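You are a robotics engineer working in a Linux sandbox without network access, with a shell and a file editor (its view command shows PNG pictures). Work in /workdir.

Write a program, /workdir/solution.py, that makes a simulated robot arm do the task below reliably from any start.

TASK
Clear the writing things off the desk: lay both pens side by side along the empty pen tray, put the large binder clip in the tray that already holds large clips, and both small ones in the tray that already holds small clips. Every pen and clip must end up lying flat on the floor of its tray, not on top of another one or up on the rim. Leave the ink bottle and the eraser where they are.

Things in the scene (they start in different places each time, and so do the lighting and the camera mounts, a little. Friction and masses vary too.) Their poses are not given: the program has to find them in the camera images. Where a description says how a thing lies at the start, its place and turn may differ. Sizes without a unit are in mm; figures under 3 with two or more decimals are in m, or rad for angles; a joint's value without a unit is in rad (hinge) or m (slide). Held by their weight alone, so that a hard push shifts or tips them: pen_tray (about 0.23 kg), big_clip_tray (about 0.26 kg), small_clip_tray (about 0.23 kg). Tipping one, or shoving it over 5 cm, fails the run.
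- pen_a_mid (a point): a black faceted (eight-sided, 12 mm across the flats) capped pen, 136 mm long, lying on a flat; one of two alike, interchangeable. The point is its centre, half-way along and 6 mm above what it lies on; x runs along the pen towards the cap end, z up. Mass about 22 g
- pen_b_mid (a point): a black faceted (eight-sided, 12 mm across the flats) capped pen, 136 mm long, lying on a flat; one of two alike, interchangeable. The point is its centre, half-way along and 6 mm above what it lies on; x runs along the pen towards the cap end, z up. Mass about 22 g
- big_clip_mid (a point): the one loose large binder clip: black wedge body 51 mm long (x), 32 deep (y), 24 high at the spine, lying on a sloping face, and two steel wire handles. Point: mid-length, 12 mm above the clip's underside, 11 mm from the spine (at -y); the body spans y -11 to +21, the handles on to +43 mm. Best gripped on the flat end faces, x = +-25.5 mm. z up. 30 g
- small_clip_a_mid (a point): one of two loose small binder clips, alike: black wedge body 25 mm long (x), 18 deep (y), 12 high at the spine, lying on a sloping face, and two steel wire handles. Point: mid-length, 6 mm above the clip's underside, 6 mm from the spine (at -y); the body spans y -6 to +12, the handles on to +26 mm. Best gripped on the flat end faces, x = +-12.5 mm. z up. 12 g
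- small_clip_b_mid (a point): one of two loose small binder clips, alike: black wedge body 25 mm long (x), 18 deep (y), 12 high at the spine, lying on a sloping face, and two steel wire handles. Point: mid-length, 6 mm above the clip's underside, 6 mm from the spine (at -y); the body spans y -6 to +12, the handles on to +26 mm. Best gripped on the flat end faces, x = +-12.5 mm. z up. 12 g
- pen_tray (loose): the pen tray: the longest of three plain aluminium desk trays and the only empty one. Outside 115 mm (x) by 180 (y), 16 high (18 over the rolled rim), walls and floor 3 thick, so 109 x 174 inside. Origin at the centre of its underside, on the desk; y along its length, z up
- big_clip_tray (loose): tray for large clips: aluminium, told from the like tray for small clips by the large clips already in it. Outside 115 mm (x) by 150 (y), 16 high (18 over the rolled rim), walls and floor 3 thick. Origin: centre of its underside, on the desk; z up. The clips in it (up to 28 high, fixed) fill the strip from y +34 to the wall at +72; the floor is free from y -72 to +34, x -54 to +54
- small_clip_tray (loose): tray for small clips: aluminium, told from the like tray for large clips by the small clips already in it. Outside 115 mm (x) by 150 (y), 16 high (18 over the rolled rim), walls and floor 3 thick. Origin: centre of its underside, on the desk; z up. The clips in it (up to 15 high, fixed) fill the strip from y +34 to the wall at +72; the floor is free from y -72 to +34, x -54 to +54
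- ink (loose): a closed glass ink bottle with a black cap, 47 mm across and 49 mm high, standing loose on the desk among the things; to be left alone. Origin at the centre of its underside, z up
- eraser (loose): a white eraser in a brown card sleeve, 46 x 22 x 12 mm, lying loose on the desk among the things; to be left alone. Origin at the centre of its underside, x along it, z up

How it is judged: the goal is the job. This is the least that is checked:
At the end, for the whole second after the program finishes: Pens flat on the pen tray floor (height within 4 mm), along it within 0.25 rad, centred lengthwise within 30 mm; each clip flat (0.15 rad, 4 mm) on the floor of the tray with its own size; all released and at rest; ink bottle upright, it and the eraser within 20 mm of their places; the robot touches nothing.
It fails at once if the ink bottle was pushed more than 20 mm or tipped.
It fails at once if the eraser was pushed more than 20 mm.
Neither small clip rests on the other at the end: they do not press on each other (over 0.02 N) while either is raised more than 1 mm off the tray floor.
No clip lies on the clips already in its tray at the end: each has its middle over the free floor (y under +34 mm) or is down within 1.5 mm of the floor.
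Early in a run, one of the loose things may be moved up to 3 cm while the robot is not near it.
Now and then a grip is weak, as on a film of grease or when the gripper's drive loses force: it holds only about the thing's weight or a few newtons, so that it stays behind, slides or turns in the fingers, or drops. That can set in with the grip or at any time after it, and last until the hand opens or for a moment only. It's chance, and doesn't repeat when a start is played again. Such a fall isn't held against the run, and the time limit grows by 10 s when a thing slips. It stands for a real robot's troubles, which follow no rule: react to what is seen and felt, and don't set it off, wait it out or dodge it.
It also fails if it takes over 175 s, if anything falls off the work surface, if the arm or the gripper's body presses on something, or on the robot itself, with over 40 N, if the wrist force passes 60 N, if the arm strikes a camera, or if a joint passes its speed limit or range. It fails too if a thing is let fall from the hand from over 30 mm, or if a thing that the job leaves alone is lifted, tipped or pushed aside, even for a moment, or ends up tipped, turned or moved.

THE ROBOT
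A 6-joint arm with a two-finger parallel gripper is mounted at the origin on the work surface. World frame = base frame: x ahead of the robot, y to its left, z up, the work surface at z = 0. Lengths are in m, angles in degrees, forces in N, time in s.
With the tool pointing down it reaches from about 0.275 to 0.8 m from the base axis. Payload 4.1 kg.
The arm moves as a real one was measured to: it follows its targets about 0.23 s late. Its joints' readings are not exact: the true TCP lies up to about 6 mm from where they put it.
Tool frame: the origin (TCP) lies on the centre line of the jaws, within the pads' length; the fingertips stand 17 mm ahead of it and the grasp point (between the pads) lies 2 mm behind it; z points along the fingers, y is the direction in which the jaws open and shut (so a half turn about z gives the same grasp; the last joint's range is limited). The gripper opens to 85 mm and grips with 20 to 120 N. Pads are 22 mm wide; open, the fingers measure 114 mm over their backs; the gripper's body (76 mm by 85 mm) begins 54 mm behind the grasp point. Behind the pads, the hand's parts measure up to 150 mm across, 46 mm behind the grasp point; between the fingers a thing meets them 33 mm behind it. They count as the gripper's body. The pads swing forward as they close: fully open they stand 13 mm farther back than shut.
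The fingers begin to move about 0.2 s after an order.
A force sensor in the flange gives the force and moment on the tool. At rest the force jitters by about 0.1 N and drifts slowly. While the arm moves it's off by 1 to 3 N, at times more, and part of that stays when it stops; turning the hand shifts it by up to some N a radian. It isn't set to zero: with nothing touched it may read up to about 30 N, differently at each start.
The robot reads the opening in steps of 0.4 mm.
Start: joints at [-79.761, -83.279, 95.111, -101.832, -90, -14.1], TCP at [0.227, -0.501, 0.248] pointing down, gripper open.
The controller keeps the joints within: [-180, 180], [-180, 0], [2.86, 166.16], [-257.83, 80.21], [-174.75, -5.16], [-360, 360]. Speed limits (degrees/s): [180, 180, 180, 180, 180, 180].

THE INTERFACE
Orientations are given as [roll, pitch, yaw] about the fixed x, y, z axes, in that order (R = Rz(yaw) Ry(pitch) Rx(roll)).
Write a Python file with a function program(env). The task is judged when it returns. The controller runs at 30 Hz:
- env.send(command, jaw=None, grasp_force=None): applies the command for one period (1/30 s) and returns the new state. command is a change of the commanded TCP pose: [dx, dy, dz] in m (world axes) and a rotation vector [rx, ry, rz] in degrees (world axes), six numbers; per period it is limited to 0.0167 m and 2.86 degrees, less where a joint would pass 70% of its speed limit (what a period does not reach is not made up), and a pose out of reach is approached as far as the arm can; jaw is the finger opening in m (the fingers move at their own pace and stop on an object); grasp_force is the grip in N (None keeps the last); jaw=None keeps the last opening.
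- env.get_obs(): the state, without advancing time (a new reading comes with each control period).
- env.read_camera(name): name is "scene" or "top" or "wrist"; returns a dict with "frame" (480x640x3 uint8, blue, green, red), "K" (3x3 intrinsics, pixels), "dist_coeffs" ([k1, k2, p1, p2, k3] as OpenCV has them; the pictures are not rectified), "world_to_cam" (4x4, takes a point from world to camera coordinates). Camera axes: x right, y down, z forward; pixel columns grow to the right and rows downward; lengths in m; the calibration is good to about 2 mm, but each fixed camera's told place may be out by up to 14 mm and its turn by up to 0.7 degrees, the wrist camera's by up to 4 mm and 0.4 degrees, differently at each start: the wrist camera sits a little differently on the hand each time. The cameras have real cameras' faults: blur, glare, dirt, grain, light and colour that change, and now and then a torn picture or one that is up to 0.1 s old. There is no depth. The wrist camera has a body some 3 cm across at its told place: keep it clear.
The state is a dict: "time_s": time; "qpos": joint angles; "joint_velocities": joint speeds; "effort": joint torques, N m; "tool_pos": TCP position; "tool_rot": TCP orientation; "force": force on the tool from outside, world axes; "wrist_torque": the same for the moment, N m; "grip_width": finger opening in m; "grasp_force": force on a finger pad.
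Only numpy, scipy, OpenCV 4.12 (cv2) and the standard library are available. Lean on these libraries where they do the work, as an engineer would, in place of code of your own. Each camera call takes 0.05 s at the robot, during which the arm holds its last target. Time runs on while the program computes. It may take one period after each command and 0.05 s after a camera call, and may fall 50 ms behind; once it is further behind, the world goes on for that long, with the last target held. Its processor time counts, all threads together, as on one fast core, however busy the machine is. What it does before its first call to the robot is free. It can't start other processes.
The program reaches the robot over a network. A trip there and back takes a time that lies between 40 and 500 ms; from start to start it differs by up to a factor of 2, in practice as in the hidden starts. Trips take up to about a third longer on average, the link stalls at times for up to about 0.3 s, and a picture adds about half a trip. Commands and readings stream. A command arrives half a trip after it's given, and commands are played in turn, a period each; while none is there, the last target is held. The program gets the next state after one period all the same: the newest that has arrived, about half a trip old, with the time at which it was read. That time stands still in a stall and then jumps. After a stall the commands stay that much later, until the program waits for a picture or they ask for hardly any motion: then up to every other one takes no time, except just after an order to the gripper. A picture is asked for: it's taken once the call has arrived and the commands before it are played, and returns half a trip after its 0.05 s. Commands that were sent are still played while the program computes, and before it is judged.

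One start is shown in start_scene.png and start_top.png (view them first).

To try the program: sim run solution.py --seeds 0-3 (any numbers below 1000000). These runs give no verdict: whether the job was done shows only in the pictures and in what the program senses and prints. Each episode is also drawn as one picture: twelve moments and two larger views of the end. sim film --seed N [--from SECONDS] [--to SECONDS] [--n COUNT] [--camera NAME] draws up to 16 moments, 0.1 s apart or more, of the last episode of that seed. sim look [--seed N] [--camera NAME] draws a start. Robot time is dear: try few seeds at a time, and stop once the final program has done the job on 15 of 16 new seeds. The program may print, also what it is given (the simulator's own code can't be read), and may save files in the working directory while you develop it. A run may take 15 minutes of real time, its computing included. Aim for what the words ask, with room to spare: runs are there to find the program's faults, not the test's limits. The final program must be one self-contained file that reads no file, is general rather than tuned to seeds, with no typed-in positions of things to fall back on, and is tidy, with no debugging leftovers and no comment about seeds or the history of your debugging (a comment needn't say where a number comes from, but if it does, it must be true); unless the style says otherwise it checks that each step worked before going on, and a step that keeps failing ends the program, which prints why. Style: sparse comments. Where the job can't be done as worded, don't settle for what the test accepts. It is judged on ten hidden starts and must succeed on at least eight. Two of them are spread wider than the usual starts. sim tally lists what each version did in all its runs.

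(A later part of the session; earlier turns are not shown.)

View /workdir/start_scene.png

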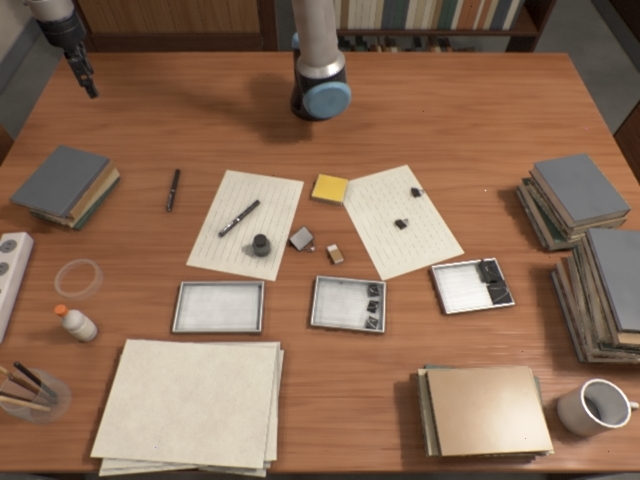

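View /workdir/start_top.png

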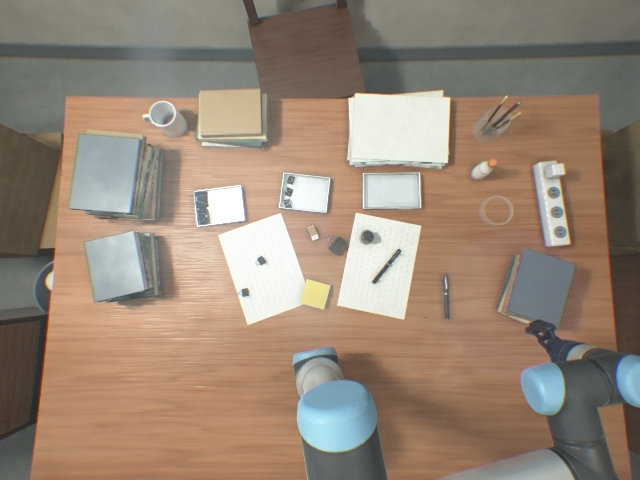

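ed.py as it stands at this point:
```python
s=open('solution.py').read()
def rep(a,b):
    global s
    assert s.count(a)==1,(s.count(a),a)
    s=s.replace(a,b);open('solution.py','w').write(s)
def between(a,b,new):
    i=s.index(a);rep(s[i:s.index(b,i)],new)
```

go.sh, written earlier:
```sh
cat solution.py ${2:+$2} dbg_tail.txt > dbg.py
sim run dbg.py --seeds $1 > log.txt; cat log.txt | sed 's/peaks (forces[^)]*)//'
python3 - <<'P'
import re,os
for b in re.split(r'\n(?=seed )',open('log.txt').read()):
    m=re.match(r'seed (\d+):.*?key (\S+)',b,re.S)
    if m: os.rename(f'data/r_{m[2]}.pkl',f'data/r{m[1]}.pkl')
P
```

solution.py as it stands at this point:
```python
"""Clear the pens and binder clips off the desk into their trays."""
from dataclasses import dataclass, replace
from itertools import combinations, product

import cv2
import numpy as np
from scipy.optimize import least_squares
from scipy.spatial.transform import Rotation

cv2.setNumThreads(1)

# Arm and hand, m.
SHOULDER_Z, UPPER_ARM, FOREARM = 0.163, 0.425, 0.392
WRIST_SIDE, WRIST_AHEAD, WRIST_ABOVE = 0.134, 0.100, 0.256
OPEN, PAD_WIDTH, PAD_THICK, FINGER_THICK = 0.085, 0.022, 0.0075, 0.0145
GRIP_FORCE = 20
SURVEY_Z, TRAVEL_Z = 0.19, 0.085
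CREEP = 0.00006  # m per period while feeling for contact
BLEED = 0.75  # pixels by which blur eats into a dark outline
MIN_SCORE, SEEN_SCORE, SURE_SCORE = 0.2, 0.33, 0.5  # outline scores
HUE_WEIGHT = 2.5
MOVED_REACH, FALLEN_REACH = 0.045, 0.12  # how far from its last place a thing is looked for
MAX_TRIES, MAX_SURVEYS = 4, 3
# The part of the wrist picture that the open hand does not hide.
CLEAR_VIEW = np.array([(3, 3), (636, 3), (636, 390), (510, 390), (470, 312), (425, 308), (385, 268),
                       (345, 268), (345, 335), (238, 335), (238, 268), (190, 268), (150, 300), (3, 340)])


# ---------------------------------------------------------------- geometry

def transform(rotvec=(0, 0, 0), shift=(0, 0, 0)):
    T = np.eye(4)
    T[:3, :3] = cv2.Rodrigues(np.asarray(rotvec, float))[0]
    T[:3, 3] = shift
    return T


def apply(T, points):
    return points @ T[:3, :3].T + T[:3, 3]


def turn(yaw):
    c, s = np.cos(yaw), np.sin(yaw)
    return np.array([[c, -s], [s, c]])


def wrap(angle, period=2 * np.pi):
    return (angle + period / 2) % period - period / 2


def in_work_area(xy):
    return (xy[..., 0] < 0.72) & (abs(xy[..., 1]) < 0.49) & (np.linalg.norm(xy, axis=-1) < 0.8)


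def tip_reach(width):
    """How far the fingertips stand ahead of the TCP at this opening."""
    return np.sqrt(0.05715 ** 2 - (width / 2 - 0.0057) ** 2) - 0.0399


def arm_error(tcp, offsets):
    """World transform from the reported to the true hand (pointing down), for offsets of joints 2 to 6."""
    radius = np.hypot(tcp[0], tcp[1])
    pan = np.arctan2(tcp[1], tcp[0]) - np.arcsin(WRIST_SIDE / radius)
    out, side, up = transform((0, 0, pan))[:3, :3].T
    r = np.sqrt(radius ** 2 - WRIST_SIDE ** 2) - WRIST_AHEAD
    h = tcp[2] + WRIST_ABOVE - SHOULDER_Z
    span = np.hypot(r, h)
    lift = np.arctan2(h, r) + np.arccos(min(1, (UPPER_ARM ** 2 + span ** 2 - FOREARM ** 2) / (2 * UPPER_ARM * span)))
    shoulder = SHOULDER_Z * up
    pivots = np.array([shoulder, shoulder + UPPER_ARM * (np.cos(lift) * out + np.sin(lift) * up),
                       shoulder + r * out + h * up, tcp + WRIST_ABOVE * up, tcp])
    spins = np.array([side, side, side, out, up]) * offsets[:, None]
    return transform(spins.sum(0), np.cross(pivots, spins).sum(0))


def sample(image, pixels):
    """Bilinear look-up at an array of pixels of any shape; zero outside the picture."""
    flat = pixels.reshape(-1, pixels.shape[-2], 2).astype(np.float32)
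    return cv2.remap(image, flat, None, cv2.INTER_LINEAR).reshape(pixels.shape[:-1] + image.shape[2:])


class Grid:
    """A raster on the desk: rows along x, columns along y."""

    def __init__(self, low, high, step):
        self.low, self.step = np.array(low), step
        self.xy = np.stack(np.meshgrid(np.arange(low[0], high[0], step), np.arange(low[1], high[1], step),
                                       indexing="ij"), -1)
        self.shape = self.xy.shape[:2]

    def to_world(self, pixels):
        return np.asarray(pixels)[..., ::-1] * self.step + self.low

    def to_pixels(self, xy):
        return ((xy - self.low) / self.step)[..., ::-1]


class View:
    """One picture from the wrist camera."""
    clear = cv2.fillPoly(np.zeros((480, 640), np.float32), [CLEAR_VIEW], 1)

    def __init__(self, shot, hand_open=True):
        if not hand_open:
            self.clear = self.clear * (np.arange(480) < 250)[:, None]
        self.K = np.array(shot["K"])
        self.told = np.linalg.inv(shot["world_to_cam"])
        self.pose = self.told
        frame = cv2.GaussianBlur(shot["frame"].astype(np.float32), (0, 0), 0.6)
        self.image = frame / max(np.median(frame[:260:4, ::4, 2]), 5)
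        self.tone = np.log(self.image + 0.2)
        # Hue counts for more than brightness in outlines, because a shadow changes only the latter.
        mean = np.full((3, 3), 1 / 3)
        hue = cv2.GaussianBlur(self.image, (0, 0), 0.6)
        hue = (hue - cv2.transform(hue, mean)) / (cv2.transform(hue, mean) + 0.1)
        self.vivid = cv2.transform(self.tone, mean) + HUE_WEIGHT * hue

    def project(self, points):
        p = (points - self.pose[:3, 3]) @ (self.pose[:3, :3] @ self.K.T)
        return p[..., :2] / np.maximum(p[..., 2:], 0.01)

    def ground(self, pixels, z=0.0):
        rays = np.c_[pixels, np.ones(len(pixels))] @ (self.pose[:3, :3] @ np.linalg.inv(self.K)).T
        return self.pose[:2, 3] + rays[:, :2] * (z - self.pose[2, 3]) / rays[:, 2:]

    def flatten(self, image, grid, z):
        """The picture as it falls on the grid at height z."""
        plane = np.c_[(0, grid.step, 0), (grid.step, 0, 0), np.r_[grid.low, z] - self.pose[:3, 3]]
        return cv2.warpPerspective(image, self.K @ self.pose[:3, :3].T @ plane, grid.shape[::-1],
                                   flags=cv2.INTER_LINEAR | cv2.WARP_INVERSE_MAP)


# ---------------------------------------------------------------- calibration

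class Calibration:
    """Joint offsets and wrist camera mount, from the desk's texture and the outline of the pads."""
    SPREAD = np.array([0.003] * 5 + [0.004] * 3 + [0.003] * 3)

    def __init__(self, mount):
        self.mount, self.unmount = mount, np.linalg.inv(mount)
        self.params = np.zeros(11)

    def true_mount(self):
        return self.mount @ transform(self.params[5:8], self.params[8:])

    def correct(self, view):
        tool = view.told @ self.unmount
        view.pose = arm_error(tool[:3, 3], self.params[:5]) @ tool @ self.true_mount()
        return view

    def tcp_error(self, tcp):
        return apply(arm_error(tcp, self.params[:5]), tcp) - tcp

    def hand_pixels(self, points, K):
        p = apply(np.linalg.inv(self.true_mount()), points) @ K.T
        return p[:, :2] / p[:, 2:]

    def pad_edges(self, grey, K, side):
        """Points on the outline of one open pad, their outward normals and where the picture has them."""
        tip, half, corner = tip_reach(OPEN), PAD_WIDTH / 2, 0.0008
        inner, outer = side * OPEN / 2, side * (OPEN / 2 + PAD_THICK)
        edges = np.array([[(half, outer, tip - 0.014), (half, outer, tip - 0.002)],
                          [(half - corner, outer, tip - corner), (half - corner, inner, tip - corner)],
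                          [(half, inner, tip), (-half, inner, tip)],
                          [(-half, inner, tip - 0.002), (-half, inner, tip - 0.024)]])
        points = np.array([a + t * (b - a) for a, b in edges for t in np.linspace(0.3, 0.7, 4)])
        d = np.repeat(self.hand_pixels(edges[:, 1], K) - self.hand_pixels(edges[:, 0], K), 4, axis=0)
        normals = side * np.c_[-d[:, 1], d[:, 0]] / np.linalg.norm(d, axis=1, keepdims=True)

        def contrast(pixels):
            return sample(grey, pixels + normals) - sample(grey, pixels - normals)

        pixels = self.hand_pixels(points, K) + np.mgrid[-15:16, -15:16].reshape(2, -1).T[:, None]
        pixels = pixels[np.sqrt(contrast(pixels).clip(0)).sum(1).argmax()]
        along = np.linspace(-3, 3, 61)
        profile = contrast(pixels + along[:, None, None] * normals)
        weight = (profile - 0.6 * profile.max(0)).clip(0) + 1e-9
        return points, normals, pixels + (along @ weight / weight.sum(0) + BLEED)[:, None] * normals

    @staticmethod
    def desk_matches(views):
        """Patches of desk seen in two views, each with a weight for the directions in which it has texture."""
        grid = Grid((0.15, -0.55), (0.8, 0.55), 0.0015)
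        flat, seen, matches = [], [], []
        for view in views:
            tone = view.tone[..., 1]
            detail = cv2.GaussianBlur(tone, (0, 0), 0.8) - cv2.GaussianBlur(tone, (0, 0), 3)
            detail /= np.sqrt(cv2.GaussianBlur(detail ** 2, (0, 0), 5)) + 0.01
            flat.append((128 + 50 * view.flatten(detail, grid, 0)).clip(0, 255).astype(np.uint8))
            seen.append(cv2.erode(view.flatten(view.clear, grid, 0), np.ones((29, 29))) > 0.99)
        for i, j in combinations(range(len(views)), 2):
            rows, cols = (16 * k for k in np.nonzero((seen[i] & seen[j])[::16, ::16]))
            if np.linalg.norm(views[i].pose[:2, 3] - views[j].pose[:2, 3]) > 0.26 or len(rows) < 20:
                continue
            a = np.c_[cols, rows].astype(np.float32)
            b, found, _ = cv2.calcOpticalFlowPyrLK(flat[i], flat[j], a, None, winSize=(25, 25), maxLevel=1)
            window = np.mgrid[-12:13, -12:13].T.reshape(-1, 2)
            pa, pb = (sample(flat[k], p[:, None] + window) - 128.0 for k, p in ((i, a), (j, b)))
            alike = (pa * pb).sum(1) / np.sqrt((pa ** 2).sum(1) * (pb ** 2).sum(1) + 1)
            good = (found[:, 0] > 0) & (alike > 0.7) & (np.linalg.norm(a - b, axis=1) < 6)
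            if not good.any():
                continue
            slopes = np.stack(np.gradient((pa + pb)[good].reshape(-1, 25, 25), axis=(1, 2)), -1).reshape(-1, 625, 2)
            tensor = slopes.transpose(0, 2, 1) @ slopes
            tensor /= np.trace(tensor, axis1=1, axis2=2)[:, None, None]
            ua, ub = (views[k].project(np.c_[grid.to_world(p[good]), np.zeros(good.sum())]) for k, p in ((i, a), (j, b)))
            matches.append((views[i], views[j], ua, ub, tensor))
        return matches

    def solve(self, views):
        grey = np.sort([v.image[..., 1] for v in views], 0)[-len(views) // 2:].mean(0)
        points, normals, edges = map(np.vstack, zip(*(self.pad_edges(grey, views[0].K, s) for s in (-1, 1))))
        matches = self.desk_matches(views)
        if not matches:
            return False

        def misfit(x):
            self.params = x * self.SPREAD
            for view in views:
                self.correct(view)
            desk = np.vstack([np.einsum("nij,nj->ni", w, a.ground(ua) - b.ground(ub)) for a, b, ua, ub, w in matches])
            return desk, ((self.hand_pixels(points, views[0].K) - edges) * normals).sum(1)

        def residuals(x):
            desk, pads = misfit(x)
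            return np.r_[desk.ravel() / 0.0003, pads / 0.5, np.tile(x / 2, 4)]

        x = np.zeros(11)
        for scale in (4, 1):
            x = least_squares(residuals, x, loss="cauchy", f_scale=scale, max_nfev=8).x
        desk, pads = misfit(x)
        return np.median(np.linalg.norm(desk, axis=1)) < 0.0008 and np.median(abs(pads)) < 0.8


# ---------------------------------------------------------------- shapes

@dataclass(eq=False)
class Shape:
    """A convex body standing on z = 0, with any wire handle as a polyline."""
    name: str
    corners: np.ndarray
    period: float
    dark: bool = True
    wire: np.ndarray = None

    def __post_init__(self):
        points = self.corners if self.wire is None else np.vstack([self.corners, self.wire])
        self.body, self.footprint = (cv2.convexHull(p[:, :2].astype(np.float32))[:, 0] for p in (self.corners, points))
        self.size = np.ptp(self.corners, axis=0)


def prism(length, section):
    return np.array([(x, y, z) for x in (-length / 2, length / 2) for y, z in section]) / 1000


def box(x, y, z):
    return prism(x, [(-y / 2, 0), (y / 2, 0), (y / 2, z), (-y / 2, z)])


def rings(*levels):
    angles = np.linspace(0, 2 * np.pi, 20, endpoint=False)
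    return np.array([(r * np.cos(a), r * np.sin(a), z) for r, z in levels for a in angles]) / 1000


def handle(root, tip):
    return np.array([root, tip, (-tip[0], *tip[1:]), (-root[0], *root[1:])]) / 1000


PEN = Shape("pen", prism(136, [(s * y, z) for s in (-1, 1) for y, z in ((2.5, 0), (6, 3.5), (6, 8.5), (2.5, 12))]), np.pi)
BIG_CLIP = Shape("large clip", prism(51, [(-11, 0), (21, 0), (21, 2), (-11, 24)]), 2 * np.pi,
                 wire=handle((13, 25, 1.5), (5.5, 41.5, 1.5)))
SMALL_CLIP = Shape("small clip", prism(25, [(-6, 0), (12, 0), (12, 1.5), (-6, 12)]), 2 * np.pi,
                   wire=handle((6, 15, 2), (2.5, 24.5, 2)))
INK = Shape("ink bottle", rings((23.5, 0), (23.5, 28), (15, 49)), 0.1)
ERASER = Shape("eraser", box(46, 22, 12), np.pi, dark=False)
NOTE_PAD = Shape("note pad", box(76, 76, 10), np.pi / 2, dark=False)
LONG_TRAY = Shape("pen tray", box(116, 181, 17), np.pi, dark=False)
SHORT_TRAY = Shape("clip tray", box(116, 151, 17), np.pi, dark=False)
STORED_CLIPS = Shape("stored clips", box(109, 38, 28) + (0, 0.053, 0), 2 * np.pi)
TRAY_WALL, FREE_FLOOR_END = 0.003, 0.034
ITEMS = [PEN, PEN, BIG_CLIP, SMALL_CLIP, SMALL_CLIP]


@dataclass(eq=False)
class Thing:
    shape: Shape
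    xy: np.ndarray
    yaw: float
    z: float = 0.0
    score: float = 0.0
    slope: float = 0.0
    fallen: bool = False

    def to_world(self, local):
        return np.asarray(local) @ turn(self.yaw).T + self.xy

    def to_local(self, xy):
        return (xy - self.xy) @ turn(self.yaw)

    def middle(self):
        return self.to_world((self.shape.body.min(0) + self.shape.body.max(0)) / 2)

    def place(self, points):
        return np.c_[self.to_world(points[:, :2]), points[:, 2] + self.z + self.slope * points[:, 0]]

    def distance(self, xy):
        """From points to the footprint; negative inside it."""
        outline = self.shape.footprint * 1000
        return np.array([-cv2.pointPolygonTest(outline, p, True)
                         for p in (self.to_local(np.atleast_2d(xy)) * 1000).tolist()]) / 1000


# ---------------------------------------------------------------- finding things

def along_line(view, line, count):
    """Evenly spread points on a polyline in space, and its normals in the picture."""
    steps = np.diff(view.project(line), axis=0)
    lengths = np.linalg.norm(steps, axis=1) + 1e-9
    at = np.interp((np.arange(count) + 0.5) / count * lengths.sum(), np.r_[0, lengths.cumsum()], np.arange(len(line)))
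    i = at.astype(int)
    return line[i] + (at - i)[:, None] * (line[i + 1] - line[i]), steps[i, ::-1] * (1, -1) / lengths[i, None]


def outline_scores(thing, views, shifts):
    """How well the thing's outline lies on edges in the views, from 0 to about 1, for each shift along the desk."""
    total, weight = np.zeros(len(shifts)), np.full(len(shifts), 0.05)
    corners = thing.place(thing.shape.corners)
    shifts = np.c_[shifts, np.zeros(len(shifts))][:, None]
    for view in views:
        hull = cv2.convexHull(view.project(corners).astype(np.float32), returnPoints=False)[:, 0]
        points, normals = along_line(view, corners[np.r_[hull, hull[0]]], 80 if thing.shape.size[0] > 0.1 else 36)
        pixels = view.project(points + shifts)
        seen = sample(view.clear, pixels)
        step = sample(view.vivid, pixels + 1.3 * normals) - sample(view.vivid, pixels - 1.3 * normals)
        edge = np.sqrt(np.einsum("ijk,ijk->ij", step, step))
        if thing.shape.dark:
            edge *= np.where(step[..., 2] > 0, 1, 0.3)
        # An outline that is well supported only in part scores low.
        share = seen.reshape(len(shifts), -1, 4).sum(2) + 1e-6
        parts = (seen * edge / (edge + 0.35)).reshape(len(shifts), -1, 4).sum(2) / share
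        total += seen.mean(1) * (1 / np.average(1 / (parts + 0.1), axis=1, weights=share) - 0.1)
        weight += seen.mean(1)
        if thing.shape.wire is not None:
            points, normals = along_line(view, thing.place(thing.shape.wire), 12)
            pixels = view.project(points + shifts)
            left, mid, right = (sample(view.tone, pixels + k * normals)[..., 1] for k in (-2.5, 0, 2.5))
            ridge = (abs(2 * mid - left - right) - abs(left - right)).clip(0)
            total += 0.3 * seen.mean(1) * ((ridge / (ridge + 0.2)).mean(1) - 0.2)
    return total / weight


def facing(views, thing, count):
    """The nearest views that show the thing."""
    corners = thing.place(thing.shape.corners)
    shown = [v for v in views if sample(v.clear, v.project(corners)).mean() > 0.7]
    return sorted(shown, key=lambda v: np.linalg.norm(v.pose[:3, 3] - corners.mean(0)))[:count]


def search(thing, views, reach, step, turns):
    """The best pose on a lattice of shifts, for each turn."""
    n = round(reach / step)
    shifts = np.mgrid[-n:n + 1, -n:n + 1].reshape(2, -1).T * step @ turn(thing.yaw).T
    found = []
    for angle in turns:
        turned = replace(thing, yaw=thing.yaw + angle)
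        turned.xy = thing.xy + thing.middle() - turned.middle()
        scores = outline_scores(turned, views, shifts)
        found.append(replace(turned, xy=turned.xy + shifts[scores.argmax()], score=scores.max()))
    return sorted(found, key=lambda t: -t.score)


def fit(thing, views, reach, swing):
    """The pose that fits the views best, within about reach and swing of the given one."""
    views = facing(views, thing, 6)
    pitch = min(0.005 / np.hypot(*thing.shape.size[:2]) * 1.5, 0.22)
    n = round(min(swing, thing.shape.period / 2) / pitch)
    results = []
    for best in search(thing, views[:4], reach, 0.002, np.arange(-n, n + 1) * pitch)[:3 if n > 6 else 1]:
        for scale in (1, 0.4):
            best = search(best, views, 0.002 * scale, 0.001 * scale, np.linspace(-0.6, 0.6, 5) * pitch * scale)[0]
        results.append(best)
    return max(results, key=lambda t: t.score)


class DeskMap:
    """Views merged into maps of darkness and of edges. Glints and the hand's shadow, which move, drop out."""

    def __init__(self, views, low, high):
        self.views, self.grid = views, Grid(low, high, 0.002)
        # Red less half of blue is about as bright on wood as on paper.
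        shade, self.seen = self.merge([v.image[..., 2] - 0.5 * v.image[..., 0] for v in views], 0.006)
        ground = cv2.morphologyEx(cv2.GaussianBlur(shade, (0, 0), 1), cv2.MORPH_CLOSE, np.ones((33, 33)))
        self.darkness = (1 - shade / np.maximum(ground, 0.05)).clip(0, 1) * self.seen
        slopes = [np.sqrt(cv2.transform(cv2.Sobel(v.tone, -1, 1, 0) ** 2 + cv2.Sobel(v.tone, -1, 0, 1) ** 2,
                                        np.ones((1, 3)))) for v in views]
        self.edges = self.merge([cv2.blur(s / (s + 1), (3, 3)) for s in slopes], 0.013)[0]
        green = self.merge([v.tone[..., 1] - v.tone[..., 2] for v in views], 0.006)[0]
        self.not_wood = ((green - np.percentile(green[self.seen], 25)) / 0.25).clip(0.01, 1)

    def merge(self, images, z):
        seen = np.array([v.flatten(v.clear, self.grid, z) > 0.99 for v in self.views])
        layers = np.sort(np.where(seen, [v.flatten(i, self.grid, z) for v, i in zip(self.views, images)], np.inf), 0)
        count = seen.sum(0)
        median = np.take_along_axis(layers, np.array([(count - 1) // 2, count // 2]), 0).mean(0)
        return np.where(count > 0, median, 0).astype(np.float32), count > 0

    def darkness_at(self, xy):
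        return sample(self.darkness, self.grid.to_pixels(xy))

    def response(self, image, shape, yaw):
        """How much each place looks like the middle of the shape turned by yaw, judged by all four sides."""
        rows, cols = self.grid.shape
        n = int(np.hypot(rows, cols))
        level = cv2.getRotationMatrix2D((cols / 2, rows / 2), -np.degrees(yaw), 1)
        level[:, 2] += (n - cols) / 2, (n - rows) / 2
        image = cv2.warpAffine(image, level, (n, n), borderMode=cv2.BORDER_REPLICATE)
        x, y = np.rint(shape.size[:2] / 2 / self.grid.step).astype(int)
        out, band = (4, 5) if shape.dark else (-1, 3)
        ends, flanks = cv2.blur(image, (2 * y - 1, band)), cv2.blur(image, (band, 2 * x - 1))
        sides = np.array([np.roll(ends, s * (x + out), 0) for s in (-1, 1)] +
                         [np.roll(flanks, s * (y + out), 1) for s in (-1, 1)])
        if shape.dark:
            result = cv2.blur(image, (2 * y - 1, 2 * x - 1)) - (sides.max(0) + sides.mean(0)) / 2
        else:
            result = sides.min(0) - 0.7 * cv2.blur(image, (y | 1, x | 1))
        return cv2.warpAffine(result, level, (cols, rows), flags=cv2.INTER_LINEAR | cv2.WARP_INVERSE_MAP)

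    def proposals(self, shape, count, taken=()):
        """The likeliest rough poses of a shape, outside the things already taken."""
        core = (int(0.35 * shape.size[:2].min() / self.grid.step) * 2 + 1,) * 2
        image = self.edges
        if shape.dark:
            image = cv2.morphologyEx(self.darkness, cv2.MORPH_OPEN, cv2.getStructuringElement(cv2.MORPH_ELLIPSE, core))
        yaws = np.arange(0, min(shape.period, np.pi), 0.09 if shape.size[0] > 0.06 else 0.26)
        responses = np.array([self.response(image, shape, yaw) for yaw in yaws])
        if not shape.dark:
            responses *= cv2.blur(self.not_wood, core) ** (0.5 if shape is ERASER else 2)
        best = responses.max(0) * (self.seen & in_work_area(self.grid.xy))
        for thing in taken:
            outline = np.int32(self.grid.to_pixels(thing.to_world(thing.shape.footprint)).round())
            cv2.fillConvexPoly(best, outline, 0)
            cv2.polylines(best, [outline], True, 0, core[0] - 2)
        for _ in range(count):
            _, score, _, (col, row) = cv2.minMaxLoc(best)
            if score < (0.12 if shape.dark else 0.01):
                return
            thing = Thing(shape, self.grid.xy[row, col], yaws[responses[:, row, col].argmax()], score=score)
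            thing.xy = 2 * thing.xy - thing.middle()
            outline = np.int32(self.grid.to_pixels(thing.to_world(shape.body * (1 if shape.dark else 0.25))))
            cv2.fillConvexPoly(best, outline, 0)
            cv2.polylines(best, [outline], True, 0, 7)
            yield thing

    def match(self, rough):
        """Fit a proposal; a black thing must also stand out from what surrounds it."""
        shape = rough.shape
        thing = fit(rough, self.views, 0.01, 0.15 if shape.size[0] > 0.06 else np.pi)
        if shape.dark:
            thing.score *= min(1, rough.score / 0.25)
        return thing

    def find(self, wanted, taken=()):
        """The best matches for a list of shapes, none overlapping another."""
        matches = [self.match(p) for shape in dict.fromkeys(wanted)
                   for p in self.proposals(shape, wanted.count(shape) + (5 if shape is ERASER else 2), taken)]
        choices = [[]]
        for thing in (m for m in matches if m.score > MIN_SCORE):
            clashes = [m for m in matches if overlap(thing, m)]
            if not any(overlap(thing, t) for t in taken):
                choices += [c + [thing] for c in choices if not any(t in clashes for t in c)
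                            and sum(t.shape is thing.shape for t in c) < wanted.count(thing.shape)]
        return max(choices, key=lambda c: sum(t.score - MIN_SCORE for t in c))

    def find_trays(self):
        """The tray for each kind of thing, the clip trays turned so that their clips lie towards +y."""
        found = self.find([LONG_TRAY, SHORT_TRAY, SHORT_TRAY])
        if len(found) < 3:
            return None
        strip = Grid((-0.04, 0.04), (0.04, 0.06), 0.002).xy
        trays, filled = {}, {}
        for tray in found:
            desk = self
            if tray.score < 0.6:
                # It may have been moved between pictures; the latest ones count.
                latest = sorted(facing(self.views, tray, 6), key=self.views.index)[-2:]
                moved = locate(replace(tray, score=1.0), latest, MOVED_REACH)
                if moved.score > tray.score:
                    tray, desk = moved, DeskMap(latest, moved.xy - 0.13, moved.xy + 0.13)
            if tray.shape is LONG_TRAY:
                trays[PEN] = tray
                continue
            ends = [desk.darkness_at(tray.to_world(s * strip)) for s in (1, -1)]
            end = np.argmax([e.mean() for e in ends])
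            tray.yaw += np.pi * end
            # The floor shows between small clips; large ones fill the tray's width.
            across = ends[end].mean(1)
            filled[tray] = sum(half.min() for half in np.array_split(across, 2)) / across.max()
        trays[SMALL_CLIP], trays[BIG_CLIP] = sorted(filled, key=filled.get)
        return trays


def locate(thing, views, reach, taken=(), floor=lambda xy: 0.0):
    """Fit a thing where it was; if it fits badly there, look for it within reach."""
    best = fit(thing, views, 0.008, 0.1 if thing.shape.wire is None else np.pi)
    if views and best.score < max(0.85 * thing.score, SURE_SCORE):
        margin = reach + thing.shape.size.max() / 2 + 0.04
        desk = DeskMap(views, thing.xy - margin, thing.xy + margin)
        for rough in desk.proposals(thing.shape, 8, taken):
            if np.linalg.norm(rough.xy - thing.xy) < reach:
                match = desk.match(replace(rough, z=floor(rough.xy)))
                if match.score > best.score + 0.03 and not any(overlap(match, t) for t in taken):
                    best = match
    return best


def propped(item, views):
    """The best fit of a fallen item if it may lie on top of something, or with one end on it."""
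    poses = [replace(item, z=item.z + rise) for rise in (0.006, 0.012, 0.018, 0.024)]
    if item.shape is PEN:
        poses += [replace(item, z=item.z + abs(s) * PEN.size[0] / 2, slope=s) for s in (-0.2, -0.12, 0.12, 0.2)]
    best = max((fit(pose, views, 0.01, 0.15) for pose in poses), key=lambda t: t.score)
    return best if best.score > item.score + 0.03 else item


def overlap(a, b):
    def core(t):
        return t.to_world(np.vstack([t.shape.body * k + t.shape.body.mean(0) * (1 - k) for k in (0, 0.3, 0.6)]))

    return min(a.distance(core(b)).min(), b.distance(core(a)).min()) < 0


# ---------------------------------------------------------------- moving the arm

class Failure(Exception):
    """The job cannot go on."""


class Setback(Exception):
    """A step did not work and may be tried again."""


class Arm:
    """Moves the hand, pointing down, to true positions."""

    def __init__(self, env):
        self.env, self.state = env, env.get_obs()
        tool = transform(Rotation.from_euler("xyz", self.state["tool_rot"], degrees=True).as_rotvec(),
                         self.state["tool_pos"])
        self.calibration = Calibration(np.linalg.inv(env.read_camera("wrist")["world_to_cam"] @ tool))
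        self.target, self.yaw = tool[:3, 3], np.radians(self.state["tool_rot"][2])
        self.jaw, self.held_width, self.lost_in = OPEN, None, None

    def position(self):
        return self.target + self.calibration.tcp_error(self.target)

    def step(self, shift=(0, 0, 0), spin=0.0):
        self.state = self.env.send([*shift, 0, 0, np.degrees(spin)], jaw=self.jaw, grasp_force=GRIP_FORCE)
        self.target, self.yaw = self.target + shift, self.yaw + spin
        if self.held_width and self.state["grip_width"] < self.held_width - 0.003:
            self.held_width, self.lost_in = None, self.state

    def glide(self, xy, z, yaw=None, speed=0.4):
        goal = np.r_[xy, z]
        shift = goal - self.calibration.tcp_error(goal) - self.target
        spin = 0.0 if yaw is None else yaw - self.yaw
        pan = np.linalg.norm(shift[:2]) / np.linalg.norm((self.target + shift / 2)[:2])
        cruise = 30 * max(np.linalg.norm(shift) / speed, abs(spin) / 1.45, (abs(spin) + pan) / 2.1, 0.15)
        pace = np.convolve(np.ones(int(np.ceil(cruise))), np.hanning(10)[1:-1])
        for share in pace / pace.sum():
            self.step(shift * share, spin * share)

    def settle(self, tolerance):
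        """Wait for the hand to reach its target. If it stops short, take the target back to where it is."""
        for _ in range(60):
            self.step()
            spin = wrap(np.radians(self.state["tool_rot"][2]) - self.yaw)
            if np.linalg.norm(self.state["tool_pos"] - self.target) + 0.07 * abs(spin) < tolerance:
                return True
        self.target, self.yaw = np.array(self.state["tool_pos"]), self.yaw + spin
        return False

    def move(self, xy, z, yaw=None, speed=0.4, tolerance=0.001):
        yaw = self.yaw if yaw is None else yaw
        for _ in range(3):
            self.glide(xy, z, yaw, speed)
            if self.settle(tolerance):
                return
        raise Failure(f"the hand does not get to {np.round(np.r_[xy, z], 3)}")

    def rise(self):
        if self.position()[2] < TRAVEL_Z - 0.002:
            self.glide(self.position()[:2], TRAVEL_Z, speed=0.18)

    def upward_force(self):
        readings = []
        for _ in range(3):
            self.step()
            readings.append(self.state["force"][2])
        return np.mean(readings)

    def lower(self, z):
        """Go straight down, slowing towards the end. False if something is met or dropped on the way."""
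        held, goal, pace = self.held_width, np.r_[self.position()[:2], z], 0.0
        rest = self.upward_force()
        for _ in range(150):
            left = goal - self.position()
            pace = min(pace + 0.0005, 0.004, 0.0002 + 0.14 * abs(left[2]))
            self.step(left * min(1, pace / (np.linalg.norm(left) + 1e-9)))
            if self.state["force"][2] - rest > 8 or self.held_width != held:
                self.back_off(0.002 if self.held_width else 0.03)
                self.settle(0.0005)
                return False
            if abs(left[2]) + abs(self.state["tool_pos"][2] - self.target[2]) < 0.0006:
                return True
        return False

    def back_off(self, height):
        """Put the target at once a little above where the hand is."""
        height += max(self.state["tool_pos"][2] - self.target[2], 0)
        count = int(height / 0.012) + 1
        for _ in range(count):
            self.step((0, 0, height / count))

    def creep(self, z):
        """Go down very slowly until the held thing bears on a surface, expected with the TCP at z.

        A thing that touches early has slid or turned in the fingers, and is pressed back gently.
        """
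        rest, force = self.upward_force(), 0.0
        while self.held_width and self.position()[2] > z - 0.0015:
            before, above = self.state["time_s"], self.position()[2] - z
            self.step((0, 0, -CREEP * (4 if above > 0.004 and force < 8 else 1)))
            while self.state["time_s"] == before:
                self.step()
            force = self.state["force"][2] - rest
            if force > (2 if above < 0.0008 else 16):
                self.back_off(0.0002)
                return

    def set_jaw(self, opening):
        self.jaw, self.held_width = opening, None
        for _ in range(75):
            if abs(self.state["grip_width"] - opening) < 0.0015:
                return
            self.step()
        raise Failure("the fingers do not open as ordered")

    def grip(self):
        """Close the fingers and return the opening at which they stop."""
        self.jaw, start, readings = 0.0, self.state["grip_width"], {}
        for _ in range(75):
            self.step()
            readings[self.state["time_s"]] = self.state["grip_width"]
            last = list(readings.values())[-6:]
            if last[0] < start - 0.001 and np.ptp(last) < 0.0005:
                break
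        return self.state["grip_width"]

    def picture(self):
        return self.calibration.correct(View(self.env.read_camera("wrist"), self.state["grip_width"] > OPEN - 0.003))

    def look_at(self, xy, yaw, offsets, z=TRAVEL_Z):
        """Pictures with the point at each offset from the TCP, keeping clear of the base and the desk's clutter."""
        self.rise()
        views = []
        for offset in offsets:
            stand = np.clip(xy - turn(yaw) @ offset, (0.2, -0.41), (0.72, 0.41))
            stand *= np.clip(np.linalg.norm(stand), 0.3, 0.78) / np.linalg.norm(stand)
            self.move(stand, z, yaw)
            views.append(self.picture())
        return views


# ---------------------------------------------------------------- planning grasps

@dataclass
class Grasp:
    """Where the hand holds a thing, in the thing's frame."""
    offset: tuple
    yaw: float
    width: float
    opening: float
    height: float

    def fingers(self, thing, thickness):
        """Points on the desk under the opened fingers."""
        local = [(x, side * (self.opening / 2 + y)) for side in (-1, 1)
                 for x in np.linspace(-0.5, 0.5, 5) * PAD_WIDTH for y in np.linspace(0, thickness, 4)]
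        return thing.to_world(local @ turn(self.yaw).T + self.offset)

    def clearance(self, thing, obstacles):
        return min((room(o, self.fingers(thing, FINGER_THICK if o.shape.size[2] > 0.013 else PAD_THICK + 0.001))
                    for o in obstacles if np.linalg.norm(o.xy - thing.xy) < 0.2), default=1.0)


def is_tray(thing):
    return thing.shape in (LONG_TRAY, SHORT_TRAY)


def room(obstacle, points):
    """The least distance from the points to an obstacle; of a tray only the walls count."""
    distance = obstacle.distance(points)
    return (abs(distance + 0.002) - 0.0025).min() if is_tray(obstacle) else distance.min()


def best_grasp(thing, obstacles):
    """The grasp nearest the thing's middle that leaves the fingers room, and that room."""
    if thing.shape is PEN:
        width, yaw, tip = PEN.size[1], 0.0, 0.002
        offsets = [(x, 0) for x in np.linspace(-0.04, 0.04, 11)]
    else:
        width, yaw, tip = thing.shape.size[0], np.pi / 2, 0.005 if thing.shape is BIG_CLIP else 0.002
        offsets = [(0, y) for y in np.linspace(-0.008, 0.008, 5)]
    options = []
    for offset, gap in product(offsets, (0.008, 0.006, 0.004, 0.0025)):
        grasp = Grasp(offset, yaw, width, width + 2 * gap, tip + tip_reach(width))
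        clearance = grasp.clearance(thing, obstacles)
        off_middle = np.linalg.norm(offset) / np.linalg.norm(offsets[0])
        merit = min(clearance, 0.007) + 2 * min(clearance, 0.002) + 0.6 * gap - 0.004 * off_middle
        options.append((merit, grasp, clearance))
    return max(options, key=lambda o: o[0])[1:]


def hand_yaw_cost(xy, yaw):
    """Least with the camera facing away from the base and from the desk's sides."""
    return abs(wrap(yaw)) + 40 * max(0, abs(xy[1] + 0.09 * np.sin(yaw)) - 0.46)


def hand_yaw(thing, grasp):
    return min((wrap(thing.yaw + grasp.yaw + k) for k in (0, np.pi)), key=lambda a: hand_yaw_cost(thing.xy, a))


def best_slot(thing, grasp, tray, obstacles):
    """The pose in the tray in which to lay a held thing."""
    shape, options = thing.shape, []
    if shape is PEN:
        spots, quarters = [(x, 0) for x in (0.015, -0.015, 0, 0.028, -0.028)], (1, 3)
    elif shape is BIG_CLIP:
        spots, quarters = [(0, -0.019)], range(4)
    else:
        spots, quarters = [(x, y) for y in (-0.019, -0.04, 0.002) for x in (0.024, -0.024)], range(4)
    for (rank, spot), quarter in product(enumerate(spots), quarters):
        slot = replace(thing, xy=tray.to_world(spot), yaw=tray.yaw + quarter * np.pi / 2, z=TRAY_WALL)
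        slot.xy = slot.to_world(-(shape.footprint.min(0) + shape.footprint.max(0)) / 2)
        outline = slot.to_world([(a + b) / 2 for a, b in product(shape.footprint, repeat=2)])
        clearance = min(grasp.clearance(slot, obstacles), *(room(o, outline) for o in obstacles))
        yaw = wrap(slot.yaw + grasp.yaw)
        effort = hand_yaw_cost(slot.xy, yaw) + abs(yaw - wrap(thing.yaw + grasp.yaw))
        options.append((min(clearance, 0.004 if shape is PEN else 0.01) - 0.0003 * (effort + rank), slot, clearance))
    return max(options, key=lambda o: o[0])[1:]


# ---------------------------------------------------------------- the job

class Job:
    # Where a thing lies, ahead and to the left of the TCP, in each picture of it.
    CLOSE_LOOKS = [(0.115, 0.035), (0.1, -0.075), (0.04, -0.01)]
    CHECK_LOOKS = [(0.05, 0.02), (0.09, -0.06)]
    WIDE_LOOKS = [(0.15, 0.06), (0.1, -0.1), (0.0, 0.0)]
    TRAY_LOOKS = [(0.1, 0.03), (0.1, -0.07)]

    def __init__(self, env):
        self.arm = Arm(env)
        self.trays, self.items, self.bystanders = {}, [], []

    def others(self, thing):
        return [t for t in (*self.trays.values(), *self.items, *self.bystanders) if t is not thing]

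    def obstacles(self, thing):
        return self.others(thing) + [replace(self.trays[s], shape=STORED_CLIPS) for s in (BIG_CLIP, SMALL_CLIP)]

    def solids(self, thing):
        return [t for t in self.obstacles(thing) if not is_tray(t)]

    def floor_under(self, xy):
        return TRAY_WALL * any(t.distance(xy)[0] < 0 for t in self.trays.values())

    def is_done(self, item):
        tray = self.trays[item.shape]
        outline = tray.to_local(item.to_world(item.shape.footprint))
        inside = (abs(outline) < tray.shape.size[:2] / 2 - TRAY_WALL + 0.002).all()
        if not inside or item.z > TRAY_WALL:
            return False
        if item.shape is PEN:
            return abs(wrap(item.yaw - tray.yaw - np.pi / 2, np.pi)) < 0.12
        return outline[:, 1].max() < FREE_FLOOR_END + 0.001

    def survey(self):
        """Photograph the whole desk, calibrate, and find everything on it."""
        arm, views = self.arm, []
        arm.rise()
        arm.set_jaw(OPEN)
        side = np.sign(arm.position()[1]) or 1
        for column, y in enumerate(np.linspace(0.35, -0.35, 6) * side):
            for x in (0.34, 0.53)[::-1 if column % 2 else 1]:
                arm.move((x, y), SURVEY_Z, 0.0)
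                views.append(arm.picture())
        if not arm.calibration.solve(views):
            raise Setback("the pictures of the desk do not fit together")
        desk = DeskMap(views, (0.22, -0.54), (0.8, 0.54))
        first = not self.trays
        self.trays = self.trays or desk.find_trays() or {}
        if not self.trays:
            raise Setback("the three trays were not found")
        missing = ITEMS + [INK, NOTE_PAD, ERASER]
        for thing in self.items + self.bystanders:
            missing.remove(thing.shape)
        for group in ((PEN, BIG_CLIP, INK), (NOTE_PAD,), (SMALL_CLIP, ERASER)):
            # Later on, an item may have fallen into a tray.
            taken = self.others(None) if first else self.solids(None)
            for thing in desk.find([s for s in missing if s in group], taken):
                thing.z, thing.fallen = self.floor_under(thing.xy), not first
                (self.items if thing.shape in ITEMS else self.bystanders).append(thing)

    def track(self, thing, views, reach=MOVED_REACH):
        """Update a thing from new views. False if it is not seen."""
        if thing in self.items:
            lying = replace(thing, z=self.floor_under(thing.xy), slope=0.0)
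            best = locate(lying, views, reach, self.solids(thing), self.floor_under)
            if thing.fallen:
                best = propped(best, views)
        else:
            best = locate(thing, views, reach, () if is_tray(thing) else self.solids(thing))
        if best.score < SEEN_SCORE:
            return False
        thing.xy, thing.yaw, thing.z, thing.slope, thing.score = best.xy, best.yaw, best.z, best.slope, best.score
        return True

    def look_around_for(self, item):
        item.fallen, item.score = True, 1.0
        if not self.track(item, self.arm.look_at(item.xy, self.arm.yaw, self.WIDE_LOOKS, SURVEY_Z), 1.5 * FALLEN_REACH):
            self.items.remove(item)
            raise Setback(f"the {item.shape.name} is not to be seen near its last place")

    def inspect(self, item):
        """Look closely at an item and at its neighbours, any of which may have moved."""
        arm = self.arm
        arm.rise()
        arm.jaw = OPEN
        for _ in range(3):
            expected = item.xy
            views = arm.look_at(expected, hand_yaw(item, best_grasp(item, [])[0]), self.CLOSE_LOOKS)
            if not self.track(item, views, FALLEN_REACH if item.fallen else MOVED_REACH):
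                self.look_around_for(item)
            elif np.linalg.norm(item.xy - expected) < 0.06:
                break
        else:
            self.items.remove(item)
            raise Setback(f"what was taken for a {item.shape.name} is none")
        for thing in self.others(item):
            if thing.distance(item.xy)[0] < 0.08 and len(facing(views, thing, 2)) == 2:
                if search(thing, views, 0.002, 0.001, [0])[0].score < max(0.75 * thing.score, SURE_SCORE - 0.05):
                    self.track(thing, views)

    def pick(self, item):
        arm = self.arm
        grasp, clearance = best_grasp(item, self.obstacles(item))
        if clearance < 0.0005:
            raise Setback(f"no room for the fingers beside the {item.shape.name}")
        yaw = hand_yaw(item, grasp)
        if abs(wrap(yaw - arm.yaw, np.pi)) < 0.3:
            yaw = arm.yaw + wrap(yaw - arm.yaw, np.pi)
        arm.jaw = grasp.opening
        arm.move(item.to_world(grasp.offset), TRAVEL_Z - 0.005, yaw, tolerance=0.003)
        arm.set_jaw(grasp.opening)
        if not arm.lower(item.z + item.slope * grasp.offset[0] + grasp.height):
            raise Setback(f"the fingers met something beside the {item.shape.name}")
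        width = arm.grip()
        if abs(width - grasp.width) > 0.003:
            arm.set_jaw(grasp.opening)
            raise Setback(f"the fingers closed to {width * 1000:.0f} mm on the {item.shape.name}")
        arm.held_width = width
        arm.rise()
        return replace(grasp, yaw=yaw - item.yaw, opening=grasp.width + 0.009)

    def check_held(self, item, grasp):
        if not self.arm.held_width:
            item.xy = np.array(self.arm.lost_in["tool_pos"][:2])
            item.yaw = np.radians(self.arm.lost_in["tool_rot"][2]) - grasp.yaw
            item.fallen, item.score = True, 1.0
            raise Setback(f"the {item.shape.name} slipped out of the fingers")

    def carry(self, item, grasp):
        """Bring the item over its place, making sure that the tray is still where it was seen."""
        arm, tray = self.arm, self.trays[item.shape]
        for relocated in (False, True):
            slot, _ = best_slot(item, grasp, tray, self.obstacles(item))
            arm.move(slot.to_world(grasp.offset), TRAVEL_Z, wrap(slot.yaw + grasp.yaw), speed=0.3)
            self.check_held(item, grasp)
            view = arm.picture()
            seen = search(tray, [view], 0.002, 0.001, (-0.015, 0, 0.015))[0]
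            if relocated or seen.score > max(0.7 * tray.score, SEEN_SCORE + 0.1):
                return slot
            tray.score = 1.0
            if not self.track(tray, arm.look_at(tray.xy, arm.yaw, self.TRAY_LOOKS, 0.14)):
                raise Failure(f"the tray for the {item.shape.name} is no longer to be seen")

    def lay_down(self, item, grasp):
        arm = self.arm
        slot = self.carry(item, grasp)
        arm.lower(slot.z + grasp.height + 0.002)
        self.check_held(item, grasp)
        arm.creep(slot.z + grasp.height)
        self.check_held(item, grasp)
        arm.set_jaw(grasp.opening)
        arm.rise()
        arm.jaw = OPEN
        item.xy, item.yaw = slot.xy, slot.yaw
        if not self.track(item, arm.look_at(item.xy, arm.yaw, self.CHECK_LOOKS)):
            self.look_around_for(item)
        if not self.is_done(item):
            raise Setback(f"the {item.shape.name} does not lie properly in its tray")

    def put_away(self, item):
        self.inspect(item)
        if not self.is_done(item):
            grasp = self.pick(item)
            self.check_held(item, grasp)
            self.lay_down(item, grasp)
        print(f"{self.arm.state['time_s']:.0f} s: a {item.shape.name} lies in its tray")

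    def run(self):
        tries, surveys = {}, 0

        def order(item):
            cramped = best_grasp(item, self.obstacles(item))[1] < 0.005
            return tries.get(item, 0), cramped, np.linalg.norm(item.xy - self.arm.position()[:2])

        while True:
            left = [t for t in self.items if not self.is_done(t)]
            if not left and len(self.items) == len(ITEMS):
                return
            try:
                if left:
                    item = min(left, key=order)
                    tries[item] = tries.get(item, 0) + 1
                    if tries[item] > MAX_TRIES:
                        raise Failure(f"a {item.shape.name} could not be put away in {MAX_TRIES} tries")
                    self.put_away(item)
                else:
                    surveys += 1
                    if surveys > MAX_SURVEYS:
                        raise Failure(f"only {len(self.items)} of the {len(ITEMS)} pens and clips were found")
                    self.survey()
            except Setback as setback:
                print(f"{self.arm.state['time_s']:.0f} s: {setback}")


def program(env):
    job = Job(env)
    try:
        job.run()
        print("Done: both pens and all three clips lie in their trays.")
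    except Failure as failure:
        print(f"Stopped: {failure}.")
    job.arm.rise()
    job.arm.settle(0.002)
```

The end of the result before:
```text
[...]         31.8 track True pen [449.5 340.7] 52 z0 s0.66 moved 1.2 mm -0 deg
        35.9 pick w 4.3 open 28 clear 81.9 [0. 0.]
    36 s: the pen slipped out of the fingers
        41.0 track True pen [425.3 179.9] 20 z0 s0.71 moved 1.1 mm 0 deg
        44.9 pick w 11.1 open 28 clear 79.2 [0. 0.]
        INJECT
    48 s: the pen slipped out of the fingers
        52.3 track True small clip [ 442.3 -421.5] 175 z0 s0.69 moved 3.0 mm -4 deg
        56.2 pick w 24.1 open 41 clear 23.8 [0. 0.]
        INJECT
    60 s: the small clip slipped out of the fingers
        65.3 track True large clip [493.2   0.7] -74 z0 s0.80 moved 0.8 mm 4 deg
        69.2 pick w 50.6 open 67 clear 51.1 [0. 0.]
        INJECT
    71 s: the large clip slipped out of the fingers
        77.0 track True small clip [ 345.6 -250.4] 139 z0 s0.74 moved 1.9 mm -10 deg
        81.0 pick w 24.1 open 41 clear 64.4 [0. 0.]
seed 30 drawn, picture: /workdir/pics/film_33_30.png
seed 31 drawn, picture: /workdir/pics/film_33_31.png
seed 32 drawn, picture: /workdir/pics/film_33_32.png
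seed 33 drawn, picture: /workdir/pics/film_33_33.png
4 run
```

```bash
cd /workdir; sed -i "s/d(r\[0\]),g.__dict__/d(r),g.__dict__/" dbg_tail.txt; python3 - <<'E'
from ed import *
rep("self.trays, self.items, self.bystanders = {}, [], []","self.trays, self.items, self.bystanders, self.dropped = {}, [], [], None")
rep("            item.fallen, item.score = True, 1.0\n            raise","            item.fallen, item.score, self.dropped = True, 1.0, item\n            raise")
rep("item = min(left, key=order)\n","item, self.dropped = min(left, key=order), None\n")
rep("left = [t for t in self.items if not self.is_done(t)]","left = [self.dropped] if self.dropped else [t for t in self.items if not self.is_done(t)]")
E
sed -i "s/==-6/==-10/; s/integers(20,75)/integers(18,55)/" drop.txt; wc -l solution.py; bash go.sh 30-33 drop.txt | grep -v survey
```

```text
956 solution.py
seed 30: ran (148.0 s, 5.53 s of it while the program computed)
  : {'wrist_N': 7.46, 'joint_speed': 0.59}
  printed:
    key -0.00466
        29.9 track True pen [317.8 323.3] 148 z0 s0.66 moved 1.3 mm 0 deg
        33.8 pick w 0.4 open 28 clear 105.6 [0. 0.]
    34 s: the pen slipped out of the fingers
        38.6 track True pen [317.7 323.3] 148 z0 s0.66 moved 2.6 mm -0 deg
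        42.4 pick w 11.1 open 28 clear 105.5 [0. 0.]
        INJECT
    46 s: the pen slipped out of the fingers
        51.5 track True pen [389.2  98.9] 127 z0 s0.69 moved 93.7 mm 8 deg
        56.4 track True pen [388.4 100.8] 128 z0 s0.73 moved 2.1 mm 0 deg
        60.3 pick w 11.1 open 28 clear 8.6 [-16.   0.]
        66.5 creep 2.0 to 0.3
        70.6 track True pen [ 519.  -301.2] 92 z3 s0.74 moved 0.0 mm 0 deg
    70 s: a pen lies in its tray
        75.8 track True small clip [508.9 -60.9] 26 z0 s0.83 moved 0.5 mm 2 deg
        79.8 pick w 24.1 open 41 clear 40.1 [0. 0.]
        INJECT
    84 s: the small clip slipped out of the fingers
        89.1 track True small clip [618.4 -71.1] 132 z3 s0.68 moved 15.5 mm 39 deg
    88 s: a small clip lies in its tray
        94.3 track True large clip [579.1  99.3] -127 z0 s0.71 moved 0.3 mm 1 deg
        98.2 pick w 50.6 open 67 clear 24.1 [0. 0.]
        INJECT
    102 s: the large clip slipped out of the fingers
        109.0 track True large clip [512.4 312.8] 172 z3 s0.54 moved 14.9 mm -2 deg
    108 s: a large clip lies in its tray
        114.3 track True small clip [397.  129.3] -41 z0 s0.82 moved 0.4 mm 0 deg
        118.2 pick w 24.1 open 41 clear 50.0 [0. 0.]
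        123.9 creep 2.0 to 0.4
        127.9 track True small clip [659.2 -75.7] -84 z3 s0.76 moved 0.5 mm 4 deg
    128 s: a small clip lies in its tray
        133.3 track True pen [ 367.2 -338.9] 110 z0 s0.73 moved 1.2 mm 1 deg
        137.2 pick w 11.1 open 28 clear 48.8 [0. 0.]
        142.4 creep 2.0 to 0.3
        146.5 track True pen [ 489.  -301.6] 92 z3 s0.75 moved 0.4 mm 0 deg
    146 s: a pen lies in its tray
    Done: both pens and all three clips lie in their trays.
seed 31: ran (152.36 s, 6.32 s of it while the program computed)
  : {'wrist_N': 5.92, 'joint_speed': 0.59}
  printed:
    key -0.02912
        32.4 track True large clip [398.9 266.7] 178 z0 s0.84 moved 1.2 mm 0 deg
        36.4 pick w 50.6 open 67 clear 18.2 [0. 0.]
        INJECT
    40 s: the large clip slipped out of the fingers
        45.5 track True large clip [ 575.3 -111.4] 137 z3 s0.69 moved 18.9 mm -39 deg
    45 s: a large clip lies in its tray
        50.6 track True small clip [436.9 -54.9] 128 z0 s0.69 moved 1.6 mm 3 deg
        54.8 pick w 24.1 open 41 clear 32.3 [0. 0.]
        INJECT
    59 s: the small clip slipped out of the fingers
        63.8 track True small clip [471.8 372. ] 136 z9 s0.47 moved 22.2 mm 38 deg
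        67.9 pick w 20.9 open 30 clear 3.2 [ 0. -4.]
    69 s: the small clip slipped out of the fingers
        74.9 track True small clip [469.  381.8] 89 z3 s0.82 moved 10.6 mm -46 deg
    74 s: a small clip lies in its tray
        80.6 track True small clip [451.3 197.9] 37 z0 s0.82 moved 0.1 mm -2 deg
        84.8 pick w 24.1 open 41 clear 68.6 [0. 0.]
        90.7 creep 2.0 to -1.5
        95.0 track True small clip [532.3 363.2] 99 z3 s0.51 moved 0.6 mm 1 deg
    95 s: a small clip lies in its tray
        100.5 track True pen [436.9  94.1] 168 z0 s0.54 moved 1.1 mm 2 deg
        104.7 pick w 11.1 open 28 clear 63.8 [0. 0.]
        INJECT
    107 s: the pen slipped out of the fingers
        112.3 track True pen [ 567.5 -238.8] 98 z3 s0.54 moved 65.8 mm 7 deg
        117.8 track True pen [ 566.9 -240.9] 99 z11 s0.55 moved 2.2 mm 1 deg
        121.5 pick w 11.1 open 28 clear 3.9 [40.  0.]
        127.0 creep 2.0 to -1.5
        131.2 track True pen [ 591.3 -311.4] 88 z3 s0.62 moved 2.0 mm 0 deg
    131 s: a pen lies in its tray
        136.8 track True pen [ 391.1 -206. ] 124 z0 s0.70 moved 1.5 mm -0 deg
        140.9 pick w 11.1 open 28 clear 75.5 [0. 0.]
        146.6 creep 2.0 to 0.3
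        150.8 track True pen [ 621.4 -309.8] 88 z3 s0.64 moved 0.6 mm 0 deg
    150 s: a pen lies in its tray
    Done: both pens and all three clips lie in their trays.
seed 32: ran (137.3 s, 5.01 s of it while the program computed)
  : {'wrist_N': 10.06, 'joint_speed': 0.64}
  printed:
    key 0.02090
        32.0 track True small clip [347.7 264. ] -11 z0 s0.67 moved 0.9 mm -2 deg
        35.9 pick w 24.1 open 41 clear 1000.0 [0. 0.]
        INJECT
    40 s: the small clip slipped out of the fingers
        44.8 track True small clip [620.6 -22.7] -52 z3 s0.74 moved 27.8 mm 37 deg
    44 s: a small clip lies in its tray
        50.1 track True pen [472.2  87.4] 65 z0 s0.74 moved 0.7 mm 0 deg
        54.0 pick w 11.1 open 28 clear 45.2 [0. 0.]
        INJECT
    56 s: the pen slipped out of the fingers
        62.7 track True pen [557.4 334.8] 84 z11 s0.63 moved 56.5 mm -3 deg
        66.5 pick w 11.1 open 17 clear 2.0 [32.  0.]
        72.4 creep 5.0 to 2.7
        76.4 track True pen [575.2 396.5] 87 z3 s0.73 moved 0.4 mm -0 deg
    76 s: a pen lies in its tray
        82.3 track True large clip [ 525.6 -126.7] -123 z0 s0.81 moved 0.3 mm 1 deg
        86.4 pick w 50.2 open 67 clear 14.4 [0. 0.]
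        INJECT
    90 s: the large clip slipped out of the fingers
        94.7 track True large clip [ 512.  -348.8] -173 z3 s0.79 moved 22.1 mm 4 deg
    94 s: a large clip lies in its tray
        100.2 track True small clip [ 318.8 -286.8] -96 z0 s0.74 moved 1.3 mm -11 deg
        104.2 pick w 24.5 open 41 clear 52.1 [0. 0.]
        110.2 creep 2.0 to 0.5
        114.2 track True small clip [573.5   4.6] -85 z3 s0.82 moved 1.3 mm 4 deg
    114 s: a small clip lies in its tray
        120.1 track True pen [ 307.4 -382.8] 17 z0 s0.65 moved 1.1 mm 0 deg
        124.4 pick w 11.1 open 28 clear 1000.0 [0. 0.]
        131.9 creep 2.0 to 0.4
        135.8 track True pen [605.2 395.4] -93 z3 s0.73 moved 0.0 mm 0 deg
    135 s: a pen lies in its tray
    Done: both pens and all three clips lie in their trays.
seed 33: ran (158.8 s, 5.37 s of it while the program computed)
  : {'wrist_N': 8.59, 'joint_speed': 0.59}
  printed:
    key -0.00391
        31.8 track True pen [450.  340.8] 52 z0 s0.66 moved 1.2 mm -0 deg
        35.9 pick w 11.1 open 28 clear 81.4 [0. 0.]
        INJECT
    39 s: the pen slipped out of the fingers
        44.4 track True pen [496.7 137.6] 49 z0 s0.69 moved 61.2 mm -17 deg
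        49.2 track True pen [496.7 137.6] 49 z0 s0.71 moved 0.0 mm 0 deg
        49.3 track True pen [426.6 174.6] 20 z0 s0.60 moved 5.0 mm 1 deg
        53.2 pick w 11.1 open 28 clear 13.0 [16.  0.]
        59.6 creep 2.0 to 0.3
        63.9 track True pen [ 485.4 -298.9] 86 z3 s0.65 moved 0.4 mm 0 deg
    63 s: a pen lies in its tray
        68.5 track True small clip [ 442.3 -423.4] 170 z0 s0.68 moved 2.1 mm -9 deg
        72.5 pick w 24.1 open 41 clear 25.1 [0. 0.]
        INJECT
    76 s: the small clip slipped out of the fingers
        81.7 track True small clip [523.5 -55.3] 77 z0 s0.71 moved 55.4 mm -42 deg
        86.1 pick w 24.1 open 41 clear 7.5 [ 0. -8.]
        92.1 creep 2.0 to 0.4
        96.5 track True small clip [600.2 296.7] 85 z3 s0.56 moved 0.7 mm 3 deg
    96 s: a small clip lies in its tray
        101.8 track True pen [427.5 173.8] 21 z0 s0.66 moved 1.2 mm 0 deg
        106.0 pick w 11.1 open 28 clear 73.9 [0. 0.]
        112.2 creep 2.0 to 0.7
        116.3 track True pen [ 514.3 -301.8] 85 z3 s0.59 moved 1.2 mm -1 deg
    116 s: a pen lies in its tray
        121.3 track True small clip [ 345.8 -250.1] 139 z0 s0.73 moved 2.0 mm -9 deg
        125.2 pick w 24.1 open 41 clear 64.1 [0. 0.]
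        132.1 creep 2.0 to 0.7
        136.5 track True small clip [648.8 290.5] 82 z3 s0.62 moved 0.4 mm 0 deg
    136 s: a small clip lies in its tray
        142.3 track True large clip [493.2   0.7] -74 z0 s0.80 moved 0.8 mm 4 deg
        146.2 pick w 50.6 open 67 clear 51.1 [0. 0.]
        INJECT
    150 s: the large clip slipped out of the fingers
        157.3 track True large clip [657.5 -39.9] 7 z3 s0.76 moved 7.6 mm 6 deg
    157 s: a large clip lies in its tray
    Done: both pens and all three clips lie in their trays.
seed 30 drawn, picture: /workdir/pics/film_37_30.png
seed 31 drawn, picture: /workdir/pics/film_37_31.png
seed 32 drawn, picture: /workdir/pics/film_37_32.png
seed 33 drawn, picture: /workdir/pics/film_37_33.png
4 run
```

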